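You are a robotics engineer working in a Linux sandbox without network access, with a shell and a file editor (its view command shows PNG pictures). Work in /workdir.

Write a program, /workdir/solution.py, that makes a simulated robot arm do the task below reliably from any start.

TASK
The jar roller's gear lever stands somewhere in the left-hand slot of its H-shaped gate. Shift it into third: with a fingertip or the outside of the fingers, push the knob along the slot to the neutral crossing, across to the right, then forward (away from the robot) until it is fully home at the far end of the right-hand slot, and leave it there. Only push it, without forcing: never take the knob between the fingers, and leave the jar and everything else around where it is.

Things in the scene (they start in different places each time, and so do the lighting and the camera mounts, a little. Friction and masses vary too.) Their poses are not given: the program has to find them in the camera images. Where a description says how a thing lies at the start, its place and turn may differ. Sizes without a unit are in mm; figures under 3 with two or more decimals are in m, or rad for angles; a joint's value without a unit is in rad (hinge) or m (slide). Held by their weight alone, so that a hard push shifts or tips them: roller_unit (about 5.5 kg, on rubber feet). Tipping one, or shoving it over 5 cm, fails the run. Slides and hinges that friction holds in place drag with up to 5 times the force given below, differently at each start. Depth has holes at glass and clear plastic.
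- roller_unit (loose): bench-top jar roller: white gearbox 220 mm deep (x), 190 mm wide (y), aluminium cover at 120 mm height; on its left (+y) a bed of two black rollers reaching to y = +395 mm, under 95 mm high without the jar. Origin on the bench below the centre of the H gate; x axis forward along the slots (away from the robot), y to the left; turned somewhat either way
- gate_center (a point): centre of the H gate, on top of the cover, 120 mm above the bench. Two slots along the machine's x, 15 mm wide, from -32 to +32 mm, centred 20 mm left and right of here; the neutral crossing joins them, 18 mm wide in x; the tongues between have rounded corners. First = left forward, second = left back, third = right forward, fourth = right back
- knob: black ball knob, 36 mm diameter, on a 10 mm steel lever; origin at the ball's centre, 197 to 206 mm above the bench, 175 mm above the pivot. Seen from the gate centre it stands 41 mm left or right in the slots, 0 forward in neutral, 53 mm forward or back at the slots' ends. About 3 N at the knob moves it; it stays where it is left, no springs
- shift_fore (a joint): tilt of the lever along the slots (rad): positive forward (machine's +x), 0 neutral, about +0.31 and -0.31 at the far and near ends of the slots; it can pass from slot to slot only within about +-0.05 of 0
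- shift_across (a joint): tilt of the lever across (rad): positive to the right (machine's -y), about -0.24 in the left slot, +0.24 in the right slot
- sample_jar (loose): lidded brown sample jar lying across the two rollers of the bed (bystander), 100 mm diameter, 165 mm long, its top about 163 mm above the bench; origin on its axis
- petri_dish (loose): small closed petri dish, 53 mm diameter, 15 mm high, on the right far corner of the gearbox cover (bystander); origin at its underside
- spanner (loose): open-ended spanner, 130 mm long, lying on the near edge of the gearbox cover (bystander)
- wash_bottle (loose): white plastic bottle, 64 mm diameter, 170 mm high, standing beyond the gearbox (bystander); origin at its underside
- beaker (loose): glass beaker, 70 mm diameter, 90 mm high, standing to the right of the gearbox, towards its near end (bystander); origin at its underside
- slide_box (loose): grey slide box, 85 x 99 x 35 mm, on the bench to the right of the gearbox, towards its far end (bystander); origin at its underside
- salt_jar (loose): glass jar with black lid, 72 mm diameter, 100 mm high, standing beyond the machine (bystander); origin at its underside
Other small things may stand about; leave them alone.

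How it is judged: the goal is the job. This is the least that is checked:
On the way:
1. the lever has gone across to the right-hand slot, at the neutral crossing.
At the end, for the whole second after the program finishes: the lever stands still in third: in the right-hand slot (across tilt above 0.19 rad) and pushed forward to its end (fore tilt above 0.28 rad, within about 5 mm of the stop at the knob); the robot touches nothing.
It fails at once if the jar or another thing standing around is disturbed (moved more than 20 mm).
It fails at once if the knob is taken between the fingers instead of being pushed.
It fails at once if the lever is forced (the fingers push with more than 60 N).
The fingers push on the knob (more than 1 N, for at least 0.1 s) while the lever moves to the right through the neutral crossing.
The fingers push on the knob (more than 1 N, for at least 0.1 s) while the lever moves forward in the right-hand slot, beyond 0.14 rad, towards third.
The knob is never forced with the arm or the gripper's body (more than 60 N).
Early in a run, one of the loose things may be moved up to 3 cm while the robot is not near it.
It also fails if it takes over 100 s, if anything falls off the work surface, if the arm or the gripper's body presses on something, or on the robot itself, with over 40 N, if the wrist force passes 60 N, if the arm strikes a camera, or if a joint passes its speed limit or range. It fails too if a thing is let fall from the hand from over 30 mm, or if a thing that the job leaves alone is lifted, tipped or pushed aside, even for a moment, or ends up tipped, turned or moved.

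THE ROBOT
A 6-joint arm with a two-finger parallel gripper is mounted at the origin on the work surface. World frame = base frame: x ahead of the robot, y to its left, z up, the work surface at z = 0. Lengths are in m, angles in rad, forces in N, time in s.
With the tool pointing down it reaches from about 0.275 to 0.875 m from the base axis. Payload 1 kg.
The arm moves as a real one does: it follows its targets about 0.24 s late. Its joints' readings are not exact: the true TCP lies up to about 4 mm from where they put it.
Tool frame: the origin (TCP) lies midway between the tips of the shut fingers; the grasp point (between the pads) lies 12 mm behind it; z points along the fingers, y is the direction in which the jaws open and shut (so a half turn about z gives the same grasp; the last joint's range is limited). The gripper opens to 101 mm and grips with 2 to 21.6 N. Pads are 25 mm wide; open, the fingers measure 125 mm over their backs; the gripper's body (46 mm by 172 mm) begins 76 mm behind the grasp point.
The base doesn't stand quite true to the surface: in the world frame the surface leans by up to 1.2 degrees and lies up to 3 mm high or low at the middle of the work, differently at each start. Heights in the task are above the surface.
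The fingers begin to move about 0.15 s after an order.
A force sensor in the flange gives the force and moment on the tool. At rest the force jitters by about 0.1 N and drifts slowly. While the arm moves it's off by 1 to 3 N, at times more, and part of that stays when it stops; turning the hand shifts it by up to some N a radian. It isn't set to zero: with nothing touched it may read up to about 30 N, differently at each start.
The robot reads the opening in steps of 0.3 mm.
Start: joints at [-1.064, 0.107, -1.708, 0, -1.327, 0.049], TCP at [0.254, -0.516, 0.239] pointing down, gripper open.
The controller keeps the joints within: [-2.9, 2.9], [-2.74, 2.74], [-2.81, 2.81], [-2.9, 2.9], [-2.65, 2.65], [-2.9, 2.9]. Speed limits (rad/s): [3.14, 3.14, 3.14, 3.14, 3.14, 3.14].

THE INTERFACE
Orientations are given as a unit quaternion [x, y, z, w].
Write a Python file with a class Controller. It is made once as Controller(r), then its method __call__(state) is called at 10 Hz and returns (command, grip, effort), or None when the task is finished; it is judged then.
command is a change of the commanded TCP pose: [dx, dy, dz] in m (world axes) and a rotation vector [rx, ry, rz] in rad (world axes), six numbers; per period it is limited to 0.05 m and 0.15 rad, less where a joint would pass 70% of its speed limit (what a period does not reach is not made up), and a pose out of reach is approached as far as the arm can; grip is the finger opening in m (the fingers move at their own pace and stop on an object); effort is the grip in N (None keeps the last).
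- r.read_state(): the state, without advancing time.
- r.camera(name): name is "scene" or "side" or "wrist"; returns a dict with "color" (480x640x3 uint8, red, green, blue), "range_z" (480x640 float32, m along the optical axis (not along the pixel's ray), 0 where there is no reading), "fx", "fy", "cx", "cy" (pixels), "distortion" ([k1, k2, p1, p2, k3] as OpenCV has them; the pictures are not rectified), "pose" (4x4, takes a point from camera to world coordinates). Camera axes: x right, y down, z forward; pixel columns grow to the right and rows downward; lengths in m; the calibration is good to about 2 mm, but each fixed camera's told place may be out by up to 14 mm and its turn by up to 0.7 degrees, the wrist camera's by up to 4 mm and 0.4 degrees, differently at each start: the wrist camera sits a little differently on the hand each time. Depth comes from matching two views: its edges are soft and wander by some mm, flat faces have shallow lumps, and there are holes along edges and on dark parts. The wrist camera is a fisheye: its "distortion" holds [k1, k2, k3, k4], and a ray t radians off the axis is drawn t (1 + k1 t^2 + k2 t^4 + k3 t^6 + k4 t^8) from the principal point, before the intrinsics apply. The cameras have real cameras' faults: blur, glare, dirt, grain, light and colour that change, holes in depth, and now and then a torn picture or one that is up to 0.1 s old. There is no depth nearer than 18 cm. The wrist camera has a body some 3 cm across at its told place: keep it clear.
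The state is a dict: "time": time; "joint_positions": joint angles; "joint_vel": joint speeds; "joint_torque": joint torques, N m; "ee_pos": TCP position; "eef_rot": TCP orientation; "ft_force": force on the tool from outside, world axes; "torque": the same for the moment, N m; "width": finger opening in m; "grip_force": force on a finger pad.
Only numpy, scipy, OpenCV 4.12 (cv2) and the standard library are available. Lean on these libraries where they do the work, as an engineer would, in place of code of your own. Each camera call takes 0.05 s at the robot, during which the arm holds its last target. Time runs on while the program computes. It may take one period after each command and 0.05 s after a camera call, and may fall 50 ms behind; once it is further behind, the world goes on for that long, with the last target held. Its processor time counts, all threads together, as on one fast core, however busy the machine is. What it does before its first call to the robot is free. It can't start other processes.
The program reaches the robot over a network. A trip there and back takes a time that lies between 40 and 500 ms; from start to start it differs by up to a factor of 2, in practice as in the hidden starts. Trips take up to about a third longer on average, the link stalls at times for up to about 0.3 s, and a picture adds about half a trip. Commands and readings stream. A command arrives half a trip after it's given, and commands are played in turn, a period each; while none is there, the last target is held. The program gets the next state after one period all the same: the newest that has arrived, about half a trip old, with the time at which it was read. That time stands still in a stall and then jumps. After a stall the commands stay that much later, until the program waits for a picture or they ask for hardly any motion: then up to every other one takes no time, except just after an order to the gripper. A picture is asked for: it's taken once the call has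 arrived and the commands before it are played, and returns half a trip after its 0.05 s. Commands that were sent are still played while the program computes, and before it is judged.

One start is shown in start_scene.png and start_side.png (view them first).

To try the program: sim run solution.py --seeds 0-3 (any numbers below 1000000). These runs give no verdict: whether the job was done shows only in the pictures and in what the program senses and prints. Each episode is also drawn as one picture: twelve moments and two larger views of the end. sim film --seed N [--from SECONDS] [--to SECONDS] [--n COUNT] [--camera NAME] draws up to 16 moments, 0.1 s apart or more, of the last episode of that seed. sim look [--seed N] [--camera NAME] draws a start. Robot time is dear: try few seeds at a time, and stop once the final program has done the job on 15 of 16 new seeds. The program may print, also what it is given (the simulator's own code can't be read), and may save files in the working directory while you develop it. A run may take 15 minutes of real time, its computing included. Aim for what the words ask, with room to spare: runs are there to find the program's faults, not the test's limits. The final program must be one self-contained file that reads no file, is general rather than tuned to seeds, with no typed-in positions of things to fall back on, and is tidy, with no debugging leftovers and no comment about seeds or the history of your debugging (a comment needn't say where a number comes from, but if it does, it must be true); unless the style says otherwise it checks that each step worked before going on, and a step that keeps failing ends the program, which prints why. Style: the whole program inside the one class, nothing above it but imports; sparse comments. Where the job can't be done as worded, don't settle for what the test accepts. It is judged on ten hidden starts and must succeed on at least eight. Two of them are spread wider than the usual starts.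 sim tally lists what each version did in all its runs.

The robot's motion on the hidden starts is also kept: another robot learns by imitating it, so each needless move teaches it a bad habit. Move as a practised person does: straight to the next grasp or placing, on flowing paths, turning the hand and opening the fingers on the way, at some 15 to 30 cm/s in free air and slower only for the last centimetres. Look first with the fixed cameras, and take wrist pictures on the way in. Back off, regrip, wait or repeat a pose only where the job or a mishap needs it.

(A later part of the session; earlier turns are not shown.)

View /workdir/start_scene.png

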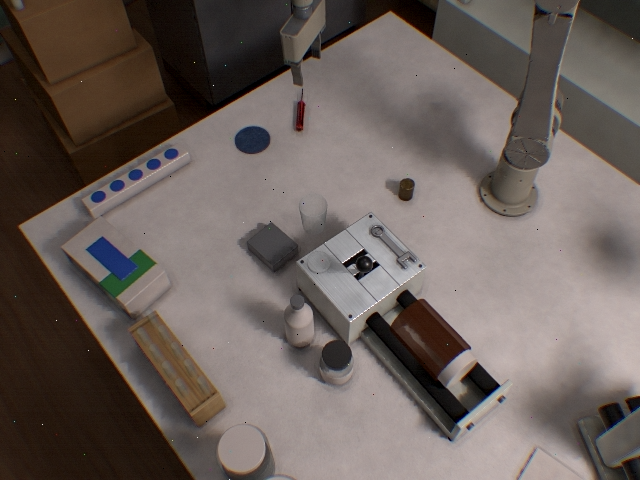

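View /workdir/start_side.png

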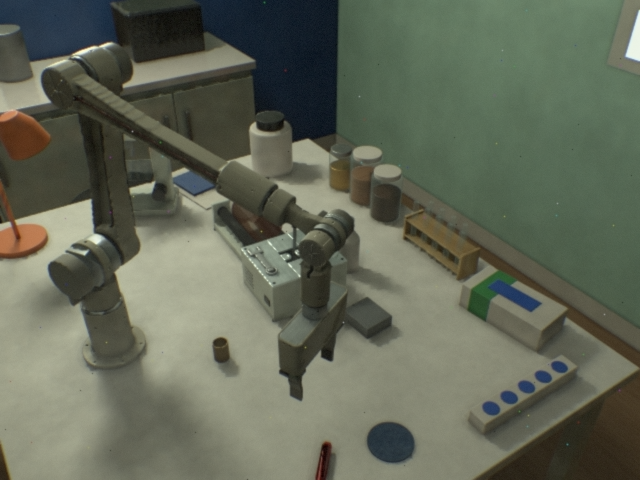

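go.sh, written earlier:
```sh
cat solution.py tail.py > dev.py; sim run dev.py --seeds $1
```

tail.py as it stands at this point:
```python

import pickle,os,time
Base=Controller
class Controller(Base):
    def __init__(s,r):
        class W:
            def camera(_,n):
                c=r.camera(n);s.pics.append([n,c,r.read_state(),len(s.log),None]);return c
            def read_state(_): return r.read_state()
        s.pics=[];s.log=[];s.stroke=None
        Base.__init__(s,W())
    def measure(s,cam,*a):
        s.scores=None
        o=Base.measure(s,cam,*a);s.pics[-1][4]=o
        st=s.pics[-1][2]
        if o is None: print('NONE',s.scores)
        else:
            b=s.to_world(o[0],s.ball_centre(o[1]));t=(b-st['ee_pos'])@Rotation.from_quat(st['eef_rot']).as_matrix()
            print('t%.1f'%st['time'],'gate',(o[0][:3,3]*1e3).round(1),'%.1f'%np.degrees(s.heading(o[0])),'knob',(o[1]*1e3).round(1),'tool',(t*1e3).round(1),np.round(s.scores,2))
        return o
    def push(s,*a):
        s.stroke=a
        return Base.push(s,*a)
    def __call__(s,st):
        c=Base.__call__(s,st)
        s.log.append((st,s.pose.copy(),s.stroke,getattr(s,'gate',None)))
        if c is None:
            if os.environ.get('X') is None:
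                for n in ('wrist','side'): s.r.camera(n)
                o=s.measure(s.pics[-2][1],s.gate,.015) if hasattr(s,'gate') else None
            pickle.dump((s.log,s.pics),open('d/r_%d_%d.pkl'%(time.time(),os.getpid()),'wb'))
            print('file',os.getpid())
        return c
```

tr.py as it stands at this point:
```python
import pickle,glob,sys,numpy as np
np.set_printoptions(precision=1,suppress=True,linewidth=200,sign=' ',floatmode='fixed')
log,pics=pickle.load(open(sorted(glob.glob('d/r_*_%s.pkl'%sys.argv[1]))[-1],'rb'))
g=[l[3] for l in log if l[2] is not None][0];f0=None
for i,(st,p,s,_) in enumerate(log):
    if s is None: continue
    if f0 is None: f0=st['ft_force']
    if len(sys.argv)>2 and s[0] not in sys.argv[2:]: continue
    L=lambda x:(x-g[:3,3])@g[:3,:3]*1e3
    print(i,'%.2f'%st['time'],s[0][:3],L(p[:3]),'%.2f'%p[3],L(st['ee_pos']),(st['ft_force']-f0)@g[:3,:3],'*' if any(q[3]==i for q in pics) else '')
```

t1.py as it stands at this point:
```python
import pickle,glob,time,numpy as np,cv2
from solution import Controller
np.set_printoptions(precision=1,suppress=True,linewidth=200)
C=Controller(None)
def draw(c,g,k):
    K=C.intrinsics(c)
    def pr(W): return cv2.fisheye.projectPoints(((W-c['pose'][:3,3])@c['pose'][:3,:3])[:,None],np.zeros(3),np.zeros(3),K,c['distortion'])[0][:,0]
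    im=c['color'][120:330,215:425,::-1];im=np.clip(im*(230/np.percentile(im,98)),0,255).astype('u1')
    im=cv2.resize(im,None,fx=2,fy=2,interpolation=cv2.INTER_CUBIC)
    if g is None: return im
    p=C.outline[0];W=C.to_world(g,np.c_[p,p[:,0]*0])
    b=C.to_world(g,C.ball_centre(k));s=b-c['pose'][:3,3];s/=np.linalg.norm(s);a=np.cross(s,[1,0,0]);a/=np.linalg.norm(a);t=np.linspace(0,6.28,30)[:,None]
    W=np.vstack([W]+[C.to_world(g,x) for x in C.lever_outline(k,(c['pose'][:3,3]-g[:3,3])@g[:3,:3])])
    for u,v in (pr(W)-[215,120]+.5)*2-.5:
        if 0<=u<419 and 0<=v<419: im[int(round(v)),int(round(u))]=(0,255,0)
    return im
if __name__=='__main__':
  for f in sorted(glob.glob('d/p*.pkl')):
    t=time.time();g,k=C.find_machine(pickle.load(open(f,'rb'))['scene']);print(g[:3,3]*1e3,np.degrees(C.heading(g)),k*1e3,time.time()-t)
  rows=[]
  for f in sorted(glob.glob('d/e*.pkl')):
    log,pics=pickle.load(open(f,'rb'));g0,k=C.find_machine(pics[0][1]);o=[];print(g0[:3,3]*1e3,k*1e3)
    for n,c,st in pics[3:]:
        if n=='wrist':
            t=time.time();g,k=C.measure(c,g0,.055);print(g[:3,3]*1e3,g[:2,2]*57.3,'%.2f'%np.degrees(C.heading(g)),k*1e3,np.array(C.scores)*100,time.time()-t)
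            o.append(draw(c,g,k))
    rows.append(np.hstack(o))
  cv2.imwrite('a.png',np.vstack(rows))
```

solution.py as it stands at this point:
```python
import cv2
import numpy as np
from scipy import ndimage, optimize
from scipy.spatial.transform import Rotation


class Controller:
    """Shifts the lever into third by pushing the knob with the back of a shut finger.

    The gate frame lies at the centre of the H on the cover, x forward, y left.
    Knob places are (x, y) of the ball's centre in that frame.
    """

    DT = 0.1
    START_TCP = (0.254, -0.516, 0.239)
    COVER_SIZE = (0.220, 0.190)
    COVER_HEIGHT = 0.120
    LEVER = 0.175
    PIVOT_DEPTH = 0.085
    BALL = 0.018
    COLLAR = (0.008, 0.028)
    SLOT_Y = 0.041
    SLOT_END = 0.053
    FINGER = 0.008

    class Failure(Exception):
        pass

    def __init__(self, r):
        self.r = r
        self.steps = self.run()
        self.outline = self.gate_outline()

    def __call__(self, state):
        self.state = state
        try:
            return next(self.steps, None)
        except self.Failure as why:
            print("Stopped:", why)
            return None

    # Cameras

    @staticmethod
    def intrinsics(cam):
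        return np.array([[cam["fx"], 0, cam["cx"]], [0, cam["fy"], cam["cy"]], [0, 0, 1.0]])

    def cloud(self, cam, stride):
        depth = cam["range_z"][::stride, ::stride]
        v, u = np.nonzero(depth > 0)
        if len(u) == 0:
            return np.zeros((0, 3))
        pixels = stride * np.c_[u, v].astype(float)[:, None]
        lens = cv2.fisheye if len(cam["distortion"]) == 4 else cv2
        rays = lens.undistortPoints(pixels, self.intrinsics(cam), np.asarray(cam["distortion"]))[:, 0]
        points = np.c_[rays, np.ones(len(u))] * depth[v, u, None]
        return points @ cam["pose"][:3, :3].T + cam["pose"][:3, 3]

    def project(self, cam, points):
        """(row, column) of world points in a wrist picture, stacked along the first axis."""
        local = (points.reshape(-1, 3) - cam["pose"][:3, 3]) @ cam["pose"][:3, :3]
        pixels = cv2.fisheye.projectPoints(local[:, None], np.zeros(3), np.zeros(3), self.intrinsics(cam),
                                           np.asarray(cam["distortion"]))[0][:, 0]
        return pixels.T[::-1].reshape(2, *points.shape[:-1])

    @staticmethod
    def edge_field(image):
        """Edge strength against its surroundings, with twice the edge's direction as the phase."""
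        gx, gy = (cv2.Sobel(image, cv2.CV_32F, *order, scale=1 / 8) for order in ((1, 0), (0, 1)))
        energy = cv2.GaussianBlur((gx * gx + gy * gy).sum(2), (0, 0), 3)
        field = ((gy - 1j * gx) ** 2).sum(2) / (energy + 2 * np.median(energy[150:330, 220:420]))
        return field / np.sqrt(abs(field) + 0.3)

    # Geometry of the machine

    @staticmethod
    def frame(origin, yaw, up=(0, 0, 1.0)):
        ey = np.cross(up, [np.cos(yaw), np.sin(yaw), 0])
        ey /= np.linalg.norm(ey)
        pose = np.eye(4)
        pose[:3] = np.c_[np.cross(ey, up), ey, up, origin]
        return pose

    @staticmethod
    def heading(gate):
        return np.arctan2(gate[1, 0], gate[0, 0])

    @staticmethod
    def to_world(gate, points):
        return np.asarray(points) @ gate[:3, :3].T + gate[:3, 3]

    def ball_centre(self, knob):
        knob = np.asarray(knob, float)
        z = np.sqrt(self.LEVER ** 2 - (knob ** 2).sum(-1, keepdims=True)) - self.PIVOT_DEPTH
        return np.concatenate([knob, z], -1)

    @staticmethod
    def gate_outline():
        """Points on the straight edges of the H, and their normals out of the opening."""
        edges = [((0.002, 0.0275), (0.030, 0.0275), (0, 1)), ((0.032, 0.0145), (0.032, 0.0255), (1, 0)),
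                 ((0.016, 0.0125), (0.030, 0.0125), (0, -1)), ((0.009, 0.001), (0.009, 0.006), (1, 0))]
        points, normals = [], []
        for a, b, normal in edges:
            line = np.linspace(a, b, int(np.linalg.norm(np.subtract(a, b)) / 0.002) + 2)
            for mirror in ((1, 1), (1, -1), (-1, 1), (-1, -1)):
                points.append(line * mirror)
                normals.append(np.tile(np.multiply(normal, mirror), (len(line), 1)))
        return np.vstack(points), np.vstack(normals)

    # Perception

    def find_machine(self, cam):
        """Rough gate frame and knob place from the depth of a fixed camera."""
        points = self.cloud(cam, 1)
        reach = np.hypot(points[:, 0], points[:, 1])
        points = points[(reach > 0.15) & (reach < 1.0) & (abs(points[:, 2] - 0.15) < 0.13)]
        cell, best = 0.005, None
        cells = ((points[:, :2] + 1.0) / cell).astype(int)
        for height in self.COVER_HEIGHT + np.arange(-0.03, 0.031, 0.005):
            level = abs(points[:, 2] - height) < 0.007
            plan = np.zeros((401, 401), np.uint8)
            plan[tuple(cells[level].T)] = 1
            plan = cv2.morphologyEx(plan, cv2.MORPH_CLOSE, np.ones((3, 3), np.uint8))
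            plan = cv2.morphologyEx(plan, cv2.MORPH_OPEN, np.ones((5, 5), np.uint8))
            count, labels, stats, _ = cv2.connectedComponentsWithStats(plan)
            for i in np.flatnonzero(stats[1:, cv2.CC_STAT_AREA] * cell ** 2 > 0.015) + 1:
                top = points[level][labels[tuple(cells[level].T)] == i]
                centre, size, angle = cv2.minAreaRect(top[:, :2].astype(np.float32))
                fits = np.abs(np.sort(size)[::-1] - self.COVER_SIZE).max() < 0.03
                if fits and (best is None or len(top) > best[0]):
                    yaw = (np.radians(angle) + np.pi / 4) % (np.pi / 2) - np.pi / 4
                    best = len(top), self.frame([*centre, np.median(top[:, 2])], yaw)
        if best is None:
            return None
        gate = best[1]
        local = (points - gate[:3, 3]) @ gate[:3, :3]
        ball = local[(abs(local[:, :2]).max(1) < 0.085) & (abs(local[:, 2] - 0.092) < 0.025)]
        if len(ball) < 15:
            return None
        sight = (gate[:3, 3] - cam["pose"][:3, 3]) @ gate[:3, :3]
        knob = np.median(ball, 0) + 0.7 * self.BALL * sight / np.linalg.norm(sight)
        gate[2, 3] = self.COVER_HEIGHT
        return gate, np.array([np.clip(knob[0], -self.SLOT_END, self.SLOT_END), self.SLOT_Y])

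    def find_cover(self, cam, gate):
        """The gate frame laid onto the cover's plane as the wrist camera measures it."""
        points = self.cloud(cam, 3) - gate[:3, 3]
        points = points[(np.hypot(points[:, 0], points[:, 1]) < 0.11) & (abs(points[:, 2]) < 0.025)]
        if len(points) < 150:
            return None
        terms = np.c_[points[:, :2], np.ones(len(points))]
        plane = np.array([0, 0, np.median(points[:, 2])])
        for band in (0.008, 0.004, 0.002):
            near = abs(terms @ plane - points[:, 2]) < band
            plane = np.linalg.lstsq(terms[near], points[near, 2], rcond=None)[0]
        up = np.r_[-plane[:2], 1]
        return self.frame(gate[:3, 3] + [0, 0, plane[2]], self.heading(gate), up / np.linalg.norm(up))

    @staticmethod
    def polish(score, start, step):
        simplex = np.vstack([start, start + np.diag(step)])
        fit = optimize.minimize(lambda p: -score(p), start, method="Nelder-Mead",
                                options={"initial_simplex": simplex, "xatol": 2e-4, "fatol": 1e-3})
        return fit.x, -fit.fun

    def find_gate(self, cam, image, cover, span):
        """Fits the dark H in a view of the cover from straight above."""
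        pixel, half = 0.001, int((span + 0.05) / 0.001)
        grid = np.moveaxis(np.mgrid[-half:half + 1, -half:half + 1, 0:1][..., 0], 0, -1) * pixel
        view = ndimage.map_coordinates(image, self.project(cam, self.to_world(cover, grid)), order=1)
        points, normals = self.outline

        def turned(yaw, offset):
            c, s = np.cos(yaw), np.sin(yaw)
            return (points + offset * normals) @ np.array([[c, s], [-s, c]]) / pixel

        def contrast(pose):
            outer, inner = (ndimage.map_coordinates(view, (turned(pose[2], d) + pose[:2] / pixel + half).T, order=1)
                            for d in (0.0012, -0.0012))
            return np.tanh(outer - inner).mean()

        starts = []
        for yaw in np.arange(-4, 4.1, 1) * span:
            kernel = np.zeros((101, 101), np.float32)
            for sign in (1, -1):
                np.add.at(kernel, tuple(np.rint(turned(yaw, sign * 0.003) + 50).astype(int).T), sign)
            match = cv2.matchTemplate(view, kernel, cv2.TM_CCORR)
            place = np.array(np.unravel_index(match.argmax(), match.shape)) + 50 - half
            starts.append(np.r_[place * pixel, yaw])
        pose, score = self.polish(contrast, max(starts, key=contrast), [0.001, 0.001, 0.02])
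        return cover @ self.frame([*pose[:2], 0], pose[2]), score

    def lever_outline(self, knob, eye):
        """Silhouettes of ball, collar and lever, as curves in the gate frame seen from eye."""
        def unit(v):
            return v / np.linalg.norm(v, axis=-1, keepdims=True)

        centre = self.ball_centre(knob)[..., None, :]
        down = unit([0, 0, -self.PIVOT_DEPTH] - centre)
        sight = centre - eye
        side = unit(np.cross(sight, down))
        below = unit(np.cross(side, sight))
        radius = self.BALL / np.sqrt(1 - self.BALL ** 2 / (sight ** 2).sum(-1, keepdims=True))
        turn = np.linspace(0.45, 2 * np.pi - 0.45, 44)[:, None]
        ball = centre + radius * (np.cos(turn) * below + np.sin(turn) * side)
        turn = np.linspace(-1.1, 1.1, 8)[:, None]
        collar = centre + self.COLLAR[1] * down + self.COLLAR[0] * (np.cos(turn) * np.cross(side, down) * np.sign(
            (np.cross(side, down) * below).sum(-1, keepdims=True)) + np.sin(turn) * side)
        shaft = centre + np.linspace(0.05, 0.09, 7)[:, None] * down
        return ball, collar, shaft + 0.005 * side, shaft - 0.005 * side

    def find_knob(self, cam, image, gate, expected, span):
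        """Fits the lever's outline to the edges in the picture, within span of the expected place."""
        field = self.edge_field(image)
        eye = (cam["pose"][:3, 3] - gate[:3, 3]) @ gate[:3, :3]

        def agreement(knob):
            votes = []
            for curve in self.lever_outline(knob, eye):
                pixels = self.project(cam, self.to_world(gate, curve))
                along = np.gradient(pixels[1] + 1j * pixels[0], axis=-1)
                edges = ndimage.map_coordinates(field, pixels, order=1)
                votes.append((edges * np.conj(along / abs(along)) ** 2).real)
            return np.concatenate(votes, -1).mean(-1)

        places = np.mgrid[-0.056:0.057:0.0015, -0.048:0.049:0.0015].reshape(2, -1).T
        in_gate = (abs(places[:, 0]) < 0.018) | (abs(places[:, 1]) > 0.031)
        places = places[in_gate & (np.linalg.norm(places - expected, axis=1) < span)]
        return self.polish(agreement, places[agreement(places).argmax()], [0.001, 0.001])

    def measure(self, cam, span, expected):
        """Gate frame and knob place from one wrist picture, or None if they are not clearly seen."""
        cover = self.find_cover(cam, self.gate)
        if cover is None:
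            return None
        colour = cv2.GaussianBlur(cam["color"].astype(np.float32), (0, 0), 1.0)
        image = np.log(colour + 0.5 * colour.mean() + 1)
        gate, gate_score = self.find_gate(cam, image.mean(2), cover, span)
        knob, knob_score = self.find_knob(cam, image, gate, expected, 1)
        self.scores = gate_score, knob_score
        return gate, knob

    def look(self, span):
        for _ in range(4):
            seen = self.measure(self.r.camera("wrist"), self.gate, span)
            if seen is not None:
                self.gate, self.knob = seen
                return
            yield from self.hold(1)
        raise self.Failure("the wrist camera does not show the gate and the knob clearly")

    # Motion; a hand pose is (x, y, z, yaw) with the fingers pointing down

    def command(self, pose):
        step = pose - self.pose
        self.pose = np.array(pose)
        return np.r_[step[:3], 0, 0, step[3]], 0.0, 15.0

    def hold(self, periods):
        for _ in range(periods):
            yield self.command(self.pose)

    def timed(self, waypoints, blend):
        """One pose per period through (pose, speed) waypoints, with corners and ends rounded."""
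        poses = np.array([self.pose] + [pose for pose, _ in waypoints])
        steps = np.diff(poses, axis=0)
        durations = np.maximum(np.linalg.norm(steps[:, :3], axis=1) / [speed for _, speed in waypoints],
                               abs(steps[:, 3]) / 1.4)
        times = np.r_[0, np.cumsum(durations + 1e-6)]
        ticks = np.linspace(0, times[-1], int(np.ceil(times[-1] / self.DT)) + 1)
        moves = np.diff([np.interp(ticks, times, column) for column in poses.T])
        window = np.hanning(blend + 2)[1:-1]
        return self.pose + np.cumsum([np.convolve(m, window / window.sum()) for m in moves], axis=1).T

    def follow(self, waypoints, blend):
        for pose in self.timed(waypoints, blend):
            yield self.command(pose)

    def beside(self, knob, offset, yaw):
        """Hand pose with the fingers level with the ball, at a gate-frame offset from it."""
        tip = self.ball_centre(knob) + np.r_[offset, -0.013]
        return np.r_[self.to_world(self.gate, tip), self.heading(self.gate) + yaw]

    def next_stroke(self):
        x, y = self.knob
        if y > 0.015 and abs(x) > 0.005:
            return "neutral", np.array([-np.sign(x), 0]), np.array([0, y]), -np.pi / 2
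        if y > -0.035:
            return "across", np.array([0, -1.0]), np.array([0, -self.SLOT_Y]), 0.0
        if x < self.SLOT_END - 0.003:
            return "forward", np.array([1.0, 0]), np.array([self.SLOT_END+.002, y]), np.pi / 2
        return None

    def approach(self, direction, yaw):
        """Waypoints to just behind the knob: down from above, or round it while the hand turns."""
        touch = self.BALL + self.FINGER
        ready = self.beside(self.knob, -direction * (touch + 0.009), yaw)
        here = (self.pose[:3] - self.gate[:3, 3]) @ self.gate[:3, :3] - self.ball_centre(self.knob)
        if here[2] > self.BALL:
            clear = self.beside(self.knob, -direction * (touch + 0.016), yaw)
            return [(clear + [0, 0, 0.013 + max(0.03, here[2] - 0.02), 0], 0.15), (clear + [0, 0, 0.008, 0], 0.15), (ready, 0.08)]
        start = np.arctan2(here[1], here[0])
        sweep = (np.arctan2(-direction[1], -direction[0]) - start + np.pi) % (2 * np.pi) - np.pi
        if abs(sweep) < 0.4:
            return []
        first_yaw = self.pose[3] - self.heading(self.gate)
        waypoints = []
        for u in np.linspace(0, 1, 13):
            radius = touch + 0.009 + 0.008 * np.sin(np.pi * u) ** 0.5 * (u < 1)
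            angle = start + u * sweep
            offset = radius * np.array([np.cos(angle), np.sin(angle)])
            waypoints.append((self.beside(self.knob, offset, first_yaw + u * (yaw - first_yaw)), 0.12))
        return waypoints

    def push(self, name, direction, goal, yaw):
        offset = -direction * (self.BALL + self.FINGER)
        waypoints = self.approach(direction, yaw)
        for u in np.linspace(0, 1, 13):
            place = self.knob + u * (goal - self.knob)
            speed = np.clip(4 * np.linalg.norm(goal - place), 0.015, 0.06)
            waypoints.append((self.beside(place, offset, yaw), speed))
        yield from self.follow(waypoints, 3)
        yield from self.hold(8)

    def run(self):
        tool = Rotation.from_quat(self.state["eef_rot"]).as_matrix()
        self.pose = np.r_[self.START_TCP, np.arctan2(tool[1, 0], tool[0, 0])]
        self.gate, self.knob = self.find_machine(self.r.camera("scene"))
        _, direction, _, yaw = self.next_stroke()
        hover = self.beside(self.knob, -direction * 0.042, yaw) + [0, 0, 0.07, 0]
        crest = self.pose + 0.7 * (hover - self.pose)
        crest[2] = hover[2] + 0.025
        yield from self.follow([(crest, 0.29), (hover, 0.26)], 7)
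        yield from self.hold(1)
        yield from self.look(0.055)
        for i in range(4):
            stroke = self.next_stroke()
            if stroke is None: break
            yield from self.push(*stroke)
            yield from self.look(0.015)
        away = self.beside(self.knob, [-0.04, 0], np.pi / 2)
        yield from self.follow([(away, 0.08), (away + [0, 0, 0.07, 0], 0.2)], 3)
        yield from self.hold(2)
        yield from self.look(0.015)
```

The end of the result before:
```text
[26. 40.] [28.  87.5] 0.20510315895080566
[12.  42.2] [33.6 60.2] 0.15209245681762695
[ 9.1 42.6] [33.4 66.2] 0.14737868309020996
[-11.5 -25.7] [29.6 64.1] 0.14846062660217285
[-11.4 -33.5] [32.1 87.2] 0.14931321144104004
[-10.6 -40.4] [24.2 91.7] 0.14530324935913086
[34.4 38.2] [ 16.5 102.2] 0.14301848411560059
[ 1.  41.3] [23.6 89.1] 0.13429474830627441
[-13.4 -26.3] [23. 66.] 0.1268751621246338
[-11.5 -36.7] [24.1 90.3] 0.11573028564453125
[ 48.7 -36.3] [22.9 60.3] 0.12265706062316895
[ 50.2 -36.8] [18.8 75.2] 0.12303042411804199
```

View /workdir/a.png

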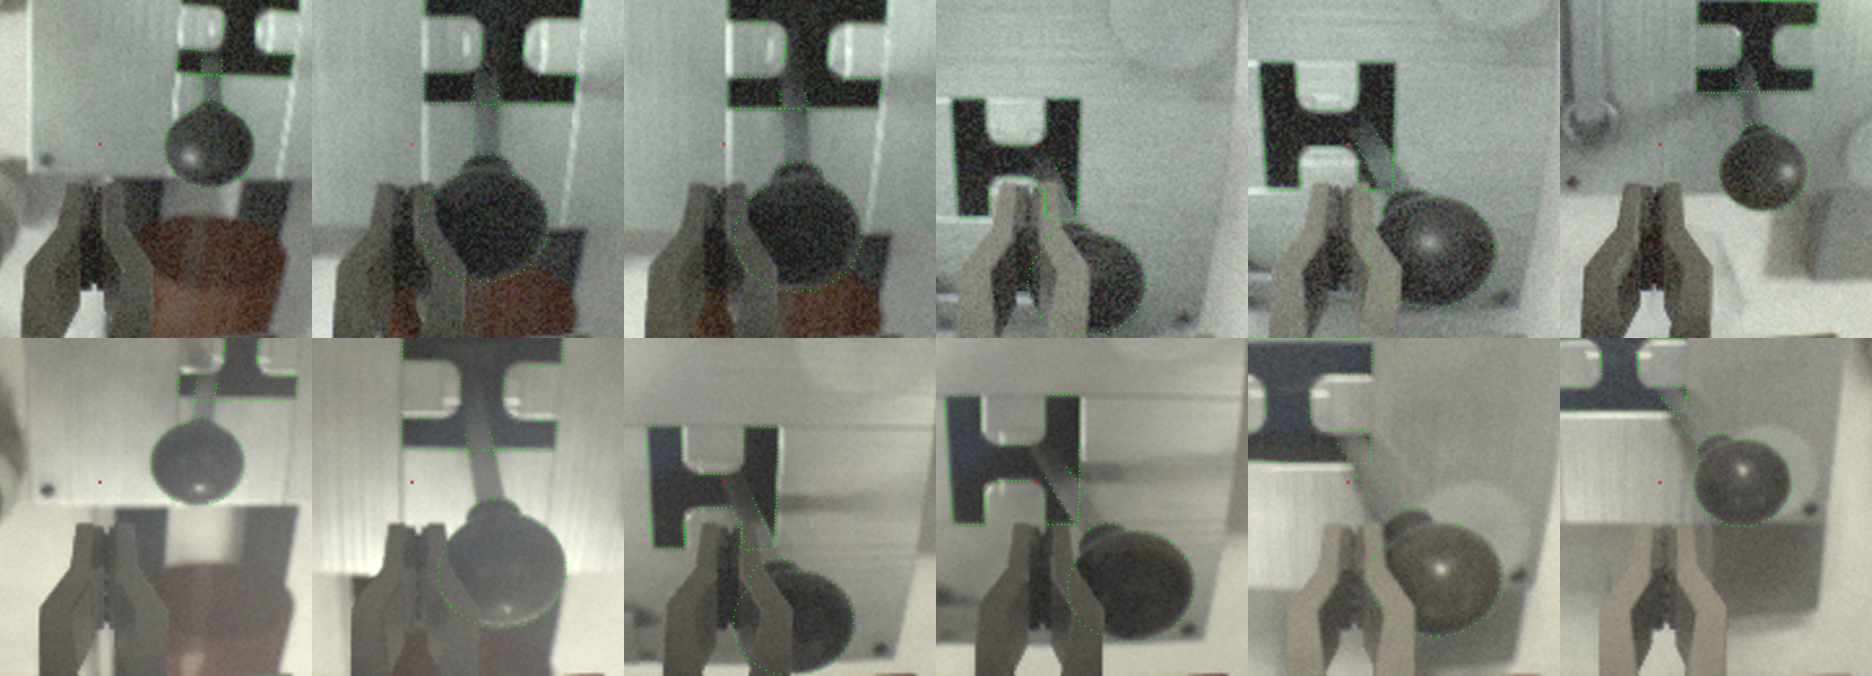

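```bash
cd /workdir; cat > solution.py <<'E'
import cv2
import numpy as np
from scipy import ndimage, optimize
from scipy.spatial.transform import Rotation


class Controller:
    """Shifts the lever into third by pushing the knob with the back of one shut finger.

    The gate frame lies at the centre of the H on the cover, x forward, y left.
    A knob place is (x, y) of the ball's centre in that frame.
    A hand pose is (x, y, z, yaw) in the world, with the fingers pointing down.
    """

    DT = 0.1
    START_TCP = (0.254, -0.516, 0.239)

    COVER_SIZE = (0.220, 0.190)
    COVER_HEIGHT = 0.120
    LEVER = 0.175
    PIVOT_DEPTH = 0.085
    BALL = 0.018
    SLOT_Y = 0.041
    SLOT_END = 0.053

    TOUCH = 0.025       # TCP to ball centre while pushing
    GAP = 0.010         # room between finger and ball before a stroke
    OVERLAP = 0.017     # fingertips below the ball's centre
    HOVER = 0.072       # above pushing height, clear of the knob
    MAX_FORCE = 24.0

    class Failure(Exception):
        pass

    def __init__(self, r):
        self.r = r
        self.steps = self.run()
        self.sent = []
        self.latency = 6
        self.mount = None
        self.free_force = None
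        self.drag = []

    def __call__(self, state):
        self.state = state
        try:
            return next(self.steps, None)
        except self.Failure as why:
            print("Stopped:", why)
            return None

    # Images

    @staticmethod
    def intrinsics(cam):
        return np.array([[cam["fx"], 0, cam["cx"]], [0, cam["fy"], cam["cy"]], [0, 0, 1.0]])

    @staticmethod
    def to_world(frame, points):
        return np.asarray(points) @ frame[:3, :3].T + frame[:3, 3]

    @staticmethod
    def to_local(frame, points):
        return (np.asarray(points) - frame[:3, 3]) @ frame[:3, :3]

    def cloud(self, cam, stride):
        depth = cam["range_z"][::stride, ::stride]
        v, u = np.nonzero(depth > 0)
        if len(u) == 0:
            return np.zeros((0, 3))
        pixels = stride * np.c_[u, v].astype(float)[:, None]
        lens = cv2.fisheye if len(cam["distortion"]) == 4 else cv2
        rays = lens.undistortPoints(pixels, self.intrinsics(cam), np.asarray(cam["distortion"]))[:, 0]
        return self.to_world(cam["pose"], np.c_[rays, np.ones(len(u))] * depth[v, u, None])

    def project(self, cam, points):
        """Rows and columns of world points in a wrist picture."""
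        local = self.to_local(cam["pose"], points.reshape(-1, 1, 3))
        pixels = cv2.fisheye.projectPoints(local, np.zeros(3), np.zeros(3), self.intrinsics(cam),
                                           np.asarray(cam["distortion"]))[0][:, 0]
        return pixels.T[::-1].reshape(2, *points.shape[:-1])

    @staticmethod
    def edge_field(image):
        """Edge strength relative to its surroundings, with twice the edge's direction as the phase."""
        gx, gy = (cv2.Sobel(image, cv2.CV_32F, *order) for order in ((1, 0), (0, 1)))
        energy = cv2.GaussianBlur((gx * gx + gy * gy).sum(2), (0, 0), 3)
        field = ((gy - 1j * gx) ** 2).sum(2) / (energy + 2 * np.median(energy[150:330, 220:420]) + 1e-9)
        return field / np.sqrt(abs(field) + 0.3)

    def agreement(self, cam, edges, curves):
        """How well curves in the world run along edges in the picture."""
        votes = []
        for curve in curves:
            pixels = self.project(cam, curve)
            along = np.gradient(pixels[1] + 1j * pixels[0], axis=-1)
            votes.append((ndimage.map_coordinates(edges, pixels, order=1) * np.conj(along / abs(along)) ** 2).real)
        return np.concatenate(votes, -1).mean(-1)

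    @staticmethod
    def polish(score, start, step):
        simplex = np.vstack([start, start + np.diag(step)])
        fit = optimize.minimize(lambda p: -score(p), start, method="Nelder-Mead",
                                options={"initial_simplex": simplex, "xatol": 2e-4, "fatol": 1e-2})
        return fit.x, -fit.fun

    # Shapes

    @staticmethod
    def frame(origin, yaw, up=(0, 0, 1.0)):
        left = np.cross(up, [np.cos(yaw), np.sin(yaw), 0])
        left /= np.linalg.norm(left)
        pose = np.eye(4)
        pose[:3] = np.c_[np.cross(left, up), left, up, origin]
        return pose

    @staticmethod
    def heading(frame):
        return np.arctan2(frame[1, 0], frame[0, 0])

    def ball_centre(self, knob):
        knob = np.asarray(knob, float)
        z = np.sqrt(self.LEVER ** 2 - (knob ** 2).sum(-1, keepdims=True)) - self.PIVOT_DEPTH
        return np.concatenate([knob, z], -1)

    @staticmethod
    def gate_outline():
        """Points on the straight edges of the H, and their normals out of the opening."""
        edges = [((0.002, 0.0275), (0.030, 0.0275), (0, 1)), ((0.032, 0.0145), (0.032, 0.0255), (1, 0)),
                 ((0.016, 0.0125), (0.030, 0.0125), (0, -1)), ((0.009, 0.001), (0.009, 0.006), (1, 0))]
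        points, normals = [], []
        for a, b, normal in edges:
            line = np.linspace(a, b, int(np.linalg.norm(np.subtract(a, b)) / 0.002) + 2)
            for mirror in ((1, 1), (1, -1), (-1, 1), (-1, -1)):
                points.append(line * mirror)
                normals.append(np.tile(np.multiply(normal, mirror), (len(line), 1)))
        return np.vstack(points), np.vstack(normals)

    def lever_outline(self, knob, eye):
        """Silhouettes of ball, collar and lever seen from eye, as curves in the gate frame."""
        def unit(v):
            return v / np.linalg.norm(v, axis=-1, keepdims=True)

        centre = self.ball_centre(knob)[..., None, :]
        down = unit([0, 0, -self.PIVOT_DEPTH] - centre)
        sight = centre - eye
        side = unit(np.cross(sight, down))
        radius = self.BALL / np.sqrt(1 - self.BALL ** 2 / (sight ** 2).sum(-1, keepdims=True))
        turn = np.linspace(0.45, 2 * np.pi - 0.45, 44)[:, None]
        ball = centre + radius * (np.cos(turn) * unit(np.cross(side, sight)) + np.sin(turn) * side)
        turn = np.linspace(-1.1, 1.1, 8)[:, None]
        collar = centre + 0.028 * down + 0.008 * (np.cos(turn) * np.cross(side, down) + np.sin(turn) * side)
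        shaft = centre + np.linspace(0.05, 0.09, 7)[:, None] * down
        return ball, collar, shaft + 0.005 * side, shaft - 0.005 * side

    @staticmethod
    def finger_outline():
        """Edges of the shut fingers and their slides that face the wrist camera, in the tool frame."""
        edges = [((0.004, 0.0), (0.007, 0.0), 4), ((0.008, -0.002), (0.008, -0.027), 12),
                 ((0.0085, -0.031), (0.013, -0.047), 8), ((0.0132, -0.052), (0.0117, -0.072), 8),
                 ((0.015, -0.0745), (0.033, -0.0745), 8), ((0.0345, -0.076), (0.0345, -0.085), 5)]
        return [np.c_[np.full(n, 0.010), np.linspace(a, b, n) * (mirror, 1)]
                for a, b, n in edges for mirror in (1, -1)]

    # Perception

    def find_machine(self, cam):
        """Rough gate frame and knob place from a fixed camera's depth, or None."""
        points = self.cloud(cam, 1)
        reach = np.hypot(points[:, 0], points[:, 1])
        points = points[(reach > 0.15) & (reach < 1.0) & (abs(points[:, 2] - 0.17) < 0.1)]
        cell, tops = 0.005, []
        cells = ((points[:, :2] + 1.0) / cell).astype(int)
        for height in self.COVER_HEIGHT + np.arange(-0.03, 0.031, 0.005):
            level = abs(points[:, 2] - height) < 0.007
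            plan = np.zeros((401, 401), np.uint8)
            plan[tuple(cells[level].T)] = 1
            plan = cv2.morphologyEx(plan, cv2.MORPH_CLOSE, np.ones((3, 3), np.uint8))
            plan = cv2.morphologyEx(plan, cv2.MORPH_OPEN, np.ones((5, 5), np.uint8))
            _, labels, stats, _ = cv2.connectedComponentsWithStats(plan)
            for i in np.flatnonzero(stats[1:, cv2.CC_STAT_AREA] * cell ** 2 > 0.015) + 1:
                top = points[level][labels[tuple(cells[level].T)] == i]
                centre, size, angle = cv2.minAreaRect(top[:, :2].astype(np.float32))
                if np.abs(np.sort(size)[::-1] - self.COVER_SIZE).max() < 0.03:
                    yaw = (np.radians(angle) + np.pi / 4) % (np.pi / 2) - np.pi / 4
                    tops.append((len(top), self.frame([*centre, np.median(top[:, 2])], yaw)))
        if not tops:
            return None
        gate = max(tops, key=lambda top: top[0])[1]
        local = self.to_local(gate, points)
        ball = local[(abs(local[:, :2]).max(1) < 0.085) & (abs(local[:, 2] - 0.092) < 0.025)]
        fore = 0.0
        if len(ball) >= 15:
            sight = -self.to_local(gate, cam["pose"][:3, 3])
            fore = np.median(ball[:, 0]) + 0.8 * self.BALL * sight[0] / np.linalg.norm(sight)
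        gate[2, 3] = self.COVER_HEIGHT
        return gate, np.array([np.clip(fore, -self.SLOT_END, self.SLOT_END), self.SLOT_Y])

    def find_mount(self, cam, edges):
        """Error in the wrist camera's told place (camera axes), from where the fingers appear."""
        tilt = np.arcsin(0.305)
        tool = np.eye(4)
        tool[:3, :3] = [[0, 1, 0], [-np.cos(tilt), 0, -np.sin(tilt)], [-np.sin(tilt), 0, np.cos(tilt)]]
        tool[:3, 3] = tool[:3, :3] @ [-0.0816, -0.0009, 0.1473]
        tool = cam["pose"] @ tool
        outline = self.finger_outline()

        def score(shift):
            return self.agreement(cam, edges, [self.to_world(tool, c - shift[..., None, :]) for c in outline])

        shifts = np.mgrid[-0.006:0.0061:0.0015, -0.006:0.0061:0.001, -0.004:0.0041:0.002].reshape(3, -1).T
        shift, quality = self.polish(score, shifts[score(shifts).argmax()], [0.001] * 3)
        self.fq = shift, quality
        return cam["pose"][:3, :3].T @ tool[:3, :3] @ shift * [1, 0, 0]

    def find_cover(self, cam, gate):
        """The gate frame laid onto the cover's plane as the wrist camera measures it, or None."""
        points = self.cloud(cam, 3) - gate[:3, 3]
        points = points[(np.hypot(points[:, 0], points[:, 1]) < 0.11) & (abs(points[:, 2]) < 0.025)]
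        if len(points) < 150:
            return None
        terms = np.c_[points[:, :2], np.ones(len(points))]
        plane = np.array([0, 0, np.median(points[:, 2])])
        for band in (0.008, 0.004, 0.002):
            near = abs(terms @ plane - points[:, 2]) < band
            plane = np.linalg.lstsq(terms[near], points[near, 2], rcond=None)[0]
        up = np.r_[-plane[:2], 1]
        return self.frame(gate[:3, 3] + [0, 0, plane[2]], self.heading(gate), up / np.linalg.norm(up))

    def find_gate(self, cam, grey, cover, span):
        """Fits the dark H, within span of the cover frame's origin, in a view from straight above."""
        pixel, margin = 0.001, 50
        half = int(span / pixel) + margin
        grid = np.moveaxis(np.mgrid[-half:half + 1, -half:half + 1, 0:1][..., 0], 0, -1) * pixel
        view = ndimage.map_coordinates(grey, self.project(cam, self.to_world(cover, grid)), order=1)
        points, normals = self.gate_outline()

        def turned(yaw, offset):
            c, s = np.cos(yaw), np.sin(yaw)
            return (points + offset * normals) @ np.array([[c, s], [-s, c]]) / pixel

        def contrast(pose):
            outer, inner = (ndimage.map_coordinates(view, (turned(pose[2], d) + pose[:2] / pixel + half).T, order=1)
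                            for d in (0.0012, -0.0012))
            return np.tanh(outer - inner).mean()

        starts = []
        for yaw in np.arange(-4, 5) * 0.05:
            kernel = np.zeros((2 * margin + 1,) * 2, np.float32)
            for sign in (1, -1):
                np.add.at(kernel, tuple(np.rint(turned(yaw, sign * 0.002) + margin).astype(int).T), sign)
            match = cv2.matchTemplate(view, kernel, cv2.TM_CCORR)
            place = np.array(np.unravel_index(match.argmax(), match.shape)) + margin - half
            starts.append(np.r_[place * pixel, yaw])
        pose, _ = self.polish(contrast, max(starts, key=contrast), [0.001, 0.001, 0.02])
        return cover @ self.frame([*pose[:2], 0], pose[2])

    def find_knob(self, cam, edges, gate, span):
        """Fits the lever's outline within span of where the knob is believed to be."""
        eye = self.to_local(gate, cam["pose"][:3, 3])

        def score(knob):
            return self.agreement(cam, edges, [self.to_world(gate, c) for c in self.lever_outline(knob, eye)])

        places = np.mgrid[-0.056:0.057:0.0015, -0.048:0.049:0.0015].reshape(2, -1).T
        places = places[(abs(places[:, 0]) < 0.018) | (abs(places[:, 1]) > 0.031)]
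        distance = np.linalg.norm(places - self.knob, axis=1)
        places = places[distance < distance.min() + span]
        return self.polish(score, places[score(places).argmax()], [0.001, 0.001])

    def measure(self, cam, gate_span, knob_span):
        """Gate frame and knob place from one wrist picture, or None if they are not clearly seen."""
        colour = cv2.GaussianBlur(cam["color"].astype(np.float32), (0, 0), 1.0)
        image = np.log(colour + 0.5 * colour.mean() + 1)
        edges = self.edge_field(image)
        if self.mount is None:
            self.mount = self.find_mount(cam, edges)
        cam = dict(cam, pose=cam["pose"] @ self.frame(self.mount, 0))
        cover = self.find_cover(cam, self.gate)
        if cover is None:
            return None
        gate = self.find_gate(cam, image.mean(2), cover, gate_span)
        rim = [np.linspace([-0.03, y, 0], [0.03, y, 0], 20) for y in (-0.0275, 0.0275)]
        rim += [np.linspace([x, y, 0], [x, 1.7 * y, 0], 6) for x in (-0.032, 0.032) for y in (-0.015, 0.015)]
        gate_score = self.agreement(cam, edges, [self.to_world(gate, line) for line in rim])
        knob, knob_score = self.find_knob(cam, edges, gate, knob_span)
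        self.scores = gate_score, knob_score
        return (gate, knob) if min(gate_score, knob_score) > 0.4 else None

    def survey(self):
        for name in ("scene", "scene", "side", "scene", "side"):
            seen = self.find_machine(self.r.camera(name))
            if seen is not None:
                self.gate, self.knob = seen
                return
        raise self.Failure("the fixed cameras do not show the gearbox")

    def look(self, gate_span=0.015):
        """Updates gate and knob; a knob that is not where it was expected has to be seen twice."""
        knob_span = 0.02
        for _ in range(5):
            seen = self.measure(self.r.camera("wrist"), gate_span, knob_span)
            if seen is None:
                gate_span, knob_span = 0.06, 0.15
            else:
                expected = self.knob
                self.gate, self.knob = seen
                if np.linalg.norm(self.knob - expected) < 0.01:
                    return True
            yield from self.hold(1)
        return False

    # Motion

    def command(self, pose):
        step = pose - self.pose
        self.pose = np.array(pose)
        self.sent.append(self.pose[:3])
        return np.r_[step[:3], 0, 0, step[3]], 0.0, 20.0

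    def hold(self, periods):
        for _ in range(periods):
            yield self.command(self.pose)

    def timed(self, waypoints, blend):
        """One pose per period through (pose, speed) waypoints, with corners and ends rounded."""
        poses = np.array([self.pose] + [pose for pose, _ in waypoints])
        steps = np.diff(poses, axis=0)
        durations = np.maximum(np.linalg.norm(steps[:, :3], axis=1) / [speed for _, speed in waypoints],
                               abs(steps[:, 3]) / 1.4)
        times = np.r_[0, np.cumsum(durations + 1e-6)]
        ticks = np.linspace(0, times[-1], int(np.ceil(times[-1] / self.DT)) + 1)
        moves = np.diff([np.interp(ticks, times, column) for column in poses.T])
        window = np.hanning(blend + 2)[1:-1]
        return self.pose + np.cumsum([np.convolve(m, window / window.sum()) for m in moves], axis=1).T

    def beside(self, knob, offset, yaw, lift=0.0):
        """Hand pose with the fingers at pushing height, at a gate-frame offset from the ball."""
        tip = self.ball_centre(knob) + np.r_[offset, lift - self.OVERLAP]
        return np.r_[self.to_world(self.gate, tip), self.heading(self.gate) + yaw]

    def fly_in(self):
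        """Flies to above the first stroke's start, and times how late the arm follows on the way."""
        _, direction, _, yaw = self.next_stroke()
        hover = self.beside(self.knob, -direction * (self.TOUCH + 1.6 * self.GAP), yaw, self.HOVER)
        crest = self.pose + 0.7 * (hover - self.pose)
        crest[2] = hover[2] + 0.025
        lags = []
        for pose in self.timed([(crest, 0.29), (hover, 0.26)], 7):
            yield self.command(pose)
            lags.append(np.linalg.norm(self.sent[::-1] - self.state["ee_pos"], axis=1).argmin())
        self.latency = int(np.median(lags[len(lags) // 2:]))
        yield from self.hold(1)

    def approach(self, direction, yaw):
        """Waypoints to just behind the knob: down from above, or round it while the hand turns."""
        ready = self.TOUCH + self.GAP
        here = self.to_local(self.gate, self.pose[:3]) - self.ball_centre(self.knob)
        if here[2] > self.BALL:
            clear = -direction * (ready + 0.6 * self.GAP)
            return [(self.beside(self.knob, clear, yaw, self.HOVER - 0.018), 0.15),
                    (self.beside(self.knob, clear, yaw, 0.008), 0.15),
                    (self.beside(self.knob, -direction * ready, yaw), 0.08)]
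        start = np.arctan2(here[1], here[0])
        sweep = (np.arctan2(-direction[1], -direction[0]) - start + np.pi) % (2 * np.pi) - np.pi
        turn = self.heading(self.gate) + yaw - self.pose[3]
        if abs(sweep) < 0.3 and abs(turn) < 0.2:
            return []
        waypoints = []
        for u in np.linspace(0, 1, 13):
            radius = ready + 0.016 * np.sqrt(u * (1 - u))
            offset = radius * np.array([np.cos(start + u * sweep), np.sin(start + u * sweep)])
            waypoints.append((self.beside(self.knob, offset, yaw - (1 - u) * turn), 0.12))
        return waypoints

    def push(self, name, direction, goal, yaw):
        """One stroke. The arm gives under load, so the target leads on until the hand has arrived."""
        axis = self.gate[:3, :2] @ direction
        offset = -direction * self.TOUCH
        waypoints = self.approach(direction, yaw)
        if waypoints:
            self.free_force, self.drag = None, []
        first = self.beside(self.knob, offset, yaw)
        for place in np.linspace(self.knob, goal, 17):
            speed = np.clip(5 * np.linalg.norm(goal - place), 0.02, 0.07)
            waypoints.append((self.beside(place, offset, yaw), speed))
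        path = self.timed(waypoints, 3)
        target, lead = path[-1], 0.0
        for k in range(len(path) + 50):
            hand, force = self.state["ee_pos"], self.state["ft_force"]
            travel, short = (hand - first[:3]) @ axis, (target[:3] - hand) @ axis
            turning = abs(self.pose[3] - target[3]) > 0.01
            if self.free_force is None or turning or (travel < -0.004 and not self.drag):
                self.free_force = force
            load = (self.free_force - force) @ axis
            if travel > 0.004 and short > 0.008:
                self.drag.append(load)
            at_stop = name == "forward" and short < 0.008 and self.drag and load > np.median(self.drag) + 3.5
            self.dbg = travel, short, load, lead
            if at_stop or load > self.MAX_FORCE or (k >= len(path) and short < 0.0015):
                break
            if k >= len(path):
                on_its_way = (self.sent[-1] - self.sent[-1 - self.latency]) @ axis
                lead += np.clip(0.2 * (short - on_its_way), 0, 0.003)
            yield self.command(path[min(k, len(path) - 1)] + np.r_[lead * axis, 0])
        self.knob = goal - short * direction
        return load <= self.MAX_FORCE

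    def withdraw(self, direction, yaw):
        """Backs off the knob and rises clear of it."""
        back = -direction * (self.TOUCH + 1.4 * self.GAP)
        for pose in self.timed([(self.beside(self.knob, back, yaw), 0.1),
                                (self.beside(self.knob, back, yaw, self.HOVER), 0.2)], 3):
            yield self.command(pose)
        yield from self.hold(2)

    # The job

    def next_stroke(self):
        """Name, direction, knob goal and hand yaw of the stroke that is due; None once in third."""
        x, y = self.knob
        if y > 0.015 and abs(x) > 0.0065:
            return "neutral", np.array([-np.sign(x), 0]), np.array([-0.001 * np.sign(x), y]), -np.pi / 2
        if y > -0.033 and x < 0.02:
            return "across", np.array([0, -1.0]), np.array([0, -self.SLOT_Y - 0.002]), 0.0
        if x < self.SLOT_END - 0.004:
            return "forward", np.array([1.0, 0]), np.array([self.SLOT_END + 0.004, -self.SLOT_Y]), np.pi / 2
        return None

    def run(self):
        tool = Rotation.from_quat(self.state["eef_rot"]).as_matrix()
        self.pose = np.r_[self.START_TCP, self.heading(tool)]
        self.survey()
        yield from self.fly_in()
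        seen = yield from self.look(0.06)
        tries = []
        while seen and (stroke := self.next_stroke()):
            name, direction, _, yaw = stroke
            tries.append(name)
            if tries.count(name) > 3:
                yield from self.withdraw(direction, yaw)
                raise self.Failure(f"the {name} stroke keeps falling short")
            moved_freely = yield from self.push(*stroke)
            seen = moved_freely and name != "forward" and (yield from self.look())
            if not seen:
                yield from self.withdraw(direction, yaw)
                seen = yield from self.look()
        if not seen:
            raise self.Failure("the wrist camera does not show the gate and the knob clearly")
        print("The lever is in third.")
E
python - <<'E'
s=open('/workdir/tail.py').read()
s=s.replace("o=s.measure(s.pics[-2][1],s.gate,.015) if","o=s.measure(s.pics[-2][1],.015,.15) if")
s=s.replace("getattr(s,'gate',None)))","getattr(s,'gate',None),getattr(s,'dbg',None)));s.dbg=None")
s=s.replace("print('file',os.getpid())","print('file',os.getpid(),'lat',s.latency,'mount',(s.fq[0]*1e3).round(1),round(s.fq[1],2))")
s=s.replace("        return Base.push(s,*a)","        o=yield from Base.push(s,*a)\n        print('  ',a[0],o,'drag %.1f'%np.median(s.drag or [0]),'short %.1f load %.1f lead %.1f'%tuple(np.array(s.dbg[1:])*[1e3,1,1e3]));return o")
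open('/workdir/tail.py','w').write(s)
s=open('/workdir/tr.py').read()
s=s.replace("(st,p,s,_)","(st,p,s,_,dbg)").replace("'*' if any","'' if dbg is None else np.array(dbg)*[1e3,1e3,1,1e3],'*' if any")
open('/workdir/tr.py','w').write(s)
s=open('/workdir/t1.py').read()
s=s.replace("C.outline[0]","C.gate_outline()[0]")
open('/workdir/t1.py','w').write(s)
E
cat > t3.py <<'E'
import pickle,glob,sys,time,numpy as np,cv2
from t1 import draw,C
for f in sorted(glob.glob('d/r_*.pkl')):
    log,pics=pickle.load(open(f,'rb'));print(f)
    for p in pics:
        if p[0]!='wrist' or p[4] is None: continue
        C.gate,C.knob=p[4];C.mount=None;t=time.time();o=C.measure(p[1],.015,.15);print(o and (o[0][:3,3]*1e3,o[1]*1e3),np.array(C.scores)*100,C.fq[0]*1e3,'%.2f'%C.fq[1],C.mount*1e3,time.time()-t)
E
python t3.py
```

```text
d/r_1799217651_4008.pkl
(array([545.7,  34.9, 122.1]), array([26.2, 40.6])) [114.6  87.7] [-1.2  2.7  0.7] 0.96 [2.7 0.  0. ] 0.25055956840515137
(array([545.5,  35.2, 122.3]), array([12.2, 42.2])) [117.3  60.4] [-0.8  2.8  0. ] 0.99 [2.8 0.  0. ] 0.16736435890197754
(array([545.4,  34.9, 122.3]), array([ 9.4, 42.7])) [115.6  66.3] [-0.6  2.8 -0.3] 1.00 [ 2.8  0.  -0. ] 0.14713263511657715
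(array([542.2,  33.3, 122.3]), array([-11.4, -25.9])) [119.9  64.1] [-1.6  3.   1. ] 0.79 [3. 0. 0.] 0.14622759819030762
(array([542.3,  33.3, 122.3]), array([-11.4, -33.4])) [110.9  87.2] [-1.2  2.9  0.6] 0.71 [2.9 0.  0. ] 0.14018869400024414
(array([543.6,  30.3, 121.9]), array([-10.5, -40.2])) [122.   91.6] [-0.8  3.1  0.3] 1.37 [3.1 0.  0. ] 0.14620447158813477
d/r_1799217653_4010.pkl
(array([565.5, -14. , 123.3]), array([34.7, 38.3])) [112.3 102.4] [ 0.4 -0.3 -0.3] 1.01 [-0.3 -0.  -0. ] 0.22484493255615234
(array([565.6, -14.5, 123.1]), array([ 1.4, 41.1])) [124.4  89. ] [ 0.5 -0.1 -0.7] 1.03 [-0.1 -0.  -0. ] 0.17346668243408203
(array([561.9, -17.9, 122.9]), array([-13.8, -26.2])) [111.4  66.1] [ 0.7 -0.4 -0.7] 1.09 [-0.4 -0.  -0. ] 0.14836382865905762
(array([562.2, -18.2, 123. ]), array([-11.7, -36.6])) [102.3  90.2] [ 0.9 -0.3 -1. ] 1.18 [-0.3 -0.  -0. ] 0.14885902404785156
(array([565.5, -21.2, 123.1]), array([ 48.5, -36.3])) [107.3  60.1] [-0.  -0.2 -0.3] 1.05 [-0.2  0.  -0. ] 0.14580202102661133
(array([565.4, -20.9, 123. ]), array([ 50.2, -37.1])) [101.   75.4] [ 0.1 -0.2 -0.3] 0.85 [-0.2 -0.  -0. ] 0.14132261276245117
```

```bash
cd /workdir; python - <<'E'
s=open('solution.py').read()
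s=s.replace("np.full(n, 0.010)","np.full(n, 0.0125)")
s=s.replace("@ shift * [1, 0, 0]","@ shift")
open('solution.py','w').write(s)
E
sh go.sh 3-6
```

```text
seed 3: ran (18.24 s, 0.38 s of it while the program computed)
  peaks (forces smoothed over 0.04 s; joint_speed as a share of its limit): {'wrist_N': 12.61, 'joint_speed': 0.46}
  printed:
    t3.8 gate [565.6 -49.7 121. ] -4.5 knob [42.8 38.1] tool [ 0.7 44.3 52.2] [1.07 0.87]
       neutral True drag 6.9 short 1.4 load 6.5 lead 7.4
    t7.6 gate [565.3 -50.  121.1] -4.5 knob [ 2.2 41.3] tool [ -0.8  22.4 -10.3] [1.07 0.88]
       across True drag 0.0 short 1.3 load 2.9 lead 0.4
    t11.6 gate [563.8 -50.8 121.2] -4.0 knob [  1.  -42.4] tool [ -0.   25.5 -17.7] [0.86 0.84]
       forward True drag 0.0 short 6.6 load 6.7 lead 1.1
    t16.0 gate [563.8 -51.3 121.2] -4.5 knob [ 49.7 -43.2] tool [-2.6 38.5 50.6] [1.06 0.78]
    The lever is in third.
    t16.7 gate [563.7 -51.3 121.2] -4.7 knob [ 49.8 -43.2] tool [-2.4 39.  53.8] [1.06 0.77]
    file 6064 lat 5 mount [-0.5  0.   1.9] 1.08
seed 4: ran (18.09 s, 0.36 s of it while the program computed)
  peaks (forces smoothed over 0.04 s; joint_speed as a share of its limit): {'wrist_N': 11.83, 'joint_speed': 0.46}
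  printed:
    t3.8 gate [580.4 -68.5 125.7] -32.4 knob [ 7.8 40.5] tool [-4.1 33.3 49. ] [1.07 0.89]
       neutral True drag 0.0 short 1.4 load 5.1 lead 4.2
    t6.5 gate [580.1 -68.8 125.6] -32.1 knob [-1.  41.2] tool [  0.1  22.7 -14.9] [1.09 0.89]
       across True drag 4.7 short 1.1 load 4.9 lead 5.8
    t11.2 gate [579.3 -68.1 125.6] -32.6 knob [ -1.6 -43.8] tool [  1.9  25.6 -16. ] [0.89 0.8 ]
       forward True drag 0.0 short 7.8 load 3.6 lead 0.7
    t15.6 gate [578.6 -69.2 125.6] -32.6 knob [ 50.5 -42.1] tool [-2.5 40.  52.9] [1.13 0.84]
    The lever is in third.
    t16.6 gate [578.6 -69.4 125.6] -32.2 knob [ 50.4 -42.3] tool [-2.8 40.  55.3] [1.15 0.85]
    file 6063 lat 5 mount [-0.4  0.1 -3.5] 0.79
seed 5: ran (16.5 s, 0.39 s of it while the program computed)
  peaks (forces smoothed over 0.04 s; joint_speed as a share of its limit): {'wrist_N': 15.21, 'joint_speed': 0.47}
  printed:
    t3.9 gate [548.4 -84.9 123.7] -5.9 knob [-5.9 41. ] tool [ -8.4 -38.9  50.4] [1.12 0.84]
       across True drag 0.0 short 1.5 load 0.7 lead 1.0
    t8.7 gate [548.6 -85.6 123.5] -5.8 knob [ -5.8 -43. ] tool [ -5.5  25.2 -17. ] [0.91 0.69]
       forward True drag 0.0 short 4.9 load 4.8 lead 2.6
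    t13.8 gate [548.8 -85.4 123.7] -5.9 knob [ 50.2 -42.6] tool [-0.8 37.2 51.5] [1.08 0.83]
    The lever is in third.
    t14.9 gate [549.  -85.7 123.8] -5.9 knob [ 49.9 -42.4] tool [-0.6 37.1 53.8] [1.13 0.82]
    file 6067 lat 6 mount [-2.6 -0.6 -2.1] 1.13
seed 6: ran (21.32 s, 0.42 s of it while the program computed)
  peaks (forces smoothed over 0.04 s; joint_speed as a share of its limit): {'wrist_N': 11.52, 'joint_speed': 0.46}
  printed:
    t4.1 gate [516.3   2.9 124.1] -1.2 knob [37.9 40.5] tool [ 0.9 50.4 50.5] [1.19 0.91]
       neutral True drag 6.6 short 1.4 load 6.7 lead 6.8
    t8.7 gate [516.4   2.2 124.2] -1.2 knob [ 1.9 42.8] tool [  0.   22.2 -11.6] [1.26 0.81]
       across True drag 0.0 short 1.3 load 3.8 lead 3.9
    t13.9 gate [514.6   1.6 124.4] -1.2 knob [  1.5 -42.3] tool [ -0.5  25.5 -15.2] [1.01 0.92]
       forward True drag 0.0 short 7.7 load 4.0 lead 2.1
    t18.7 gate [ 5.148e+02 -2.000e-01  1.243e+02] -1.2 knob [ 50.2 -41.9] tool [-2.2 39.6 53.7] [1.19 0.84]
    The lever is in third.
    t19.7 gate [ 5.149e+02 -4.000e-01  1.243e+02] -1.2 knob [ 49.8 -41.4] tool [-1.8 39.1 55.3] [1.15 0.86]
    file 6065 lat 7 mount [-0.6 -1.1  3.7] 1.03
seed 3 drawn, picture: /workdir/pics/film_12_3.png
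seed 4 drawn, picture: /workdir/pics/film_12_4.png
seed 5 drawn, picture: /workdir/pics/film_12_5.png
seed 6 drawn, picture: /workdir/pics/film_12_6.png
4 run
```

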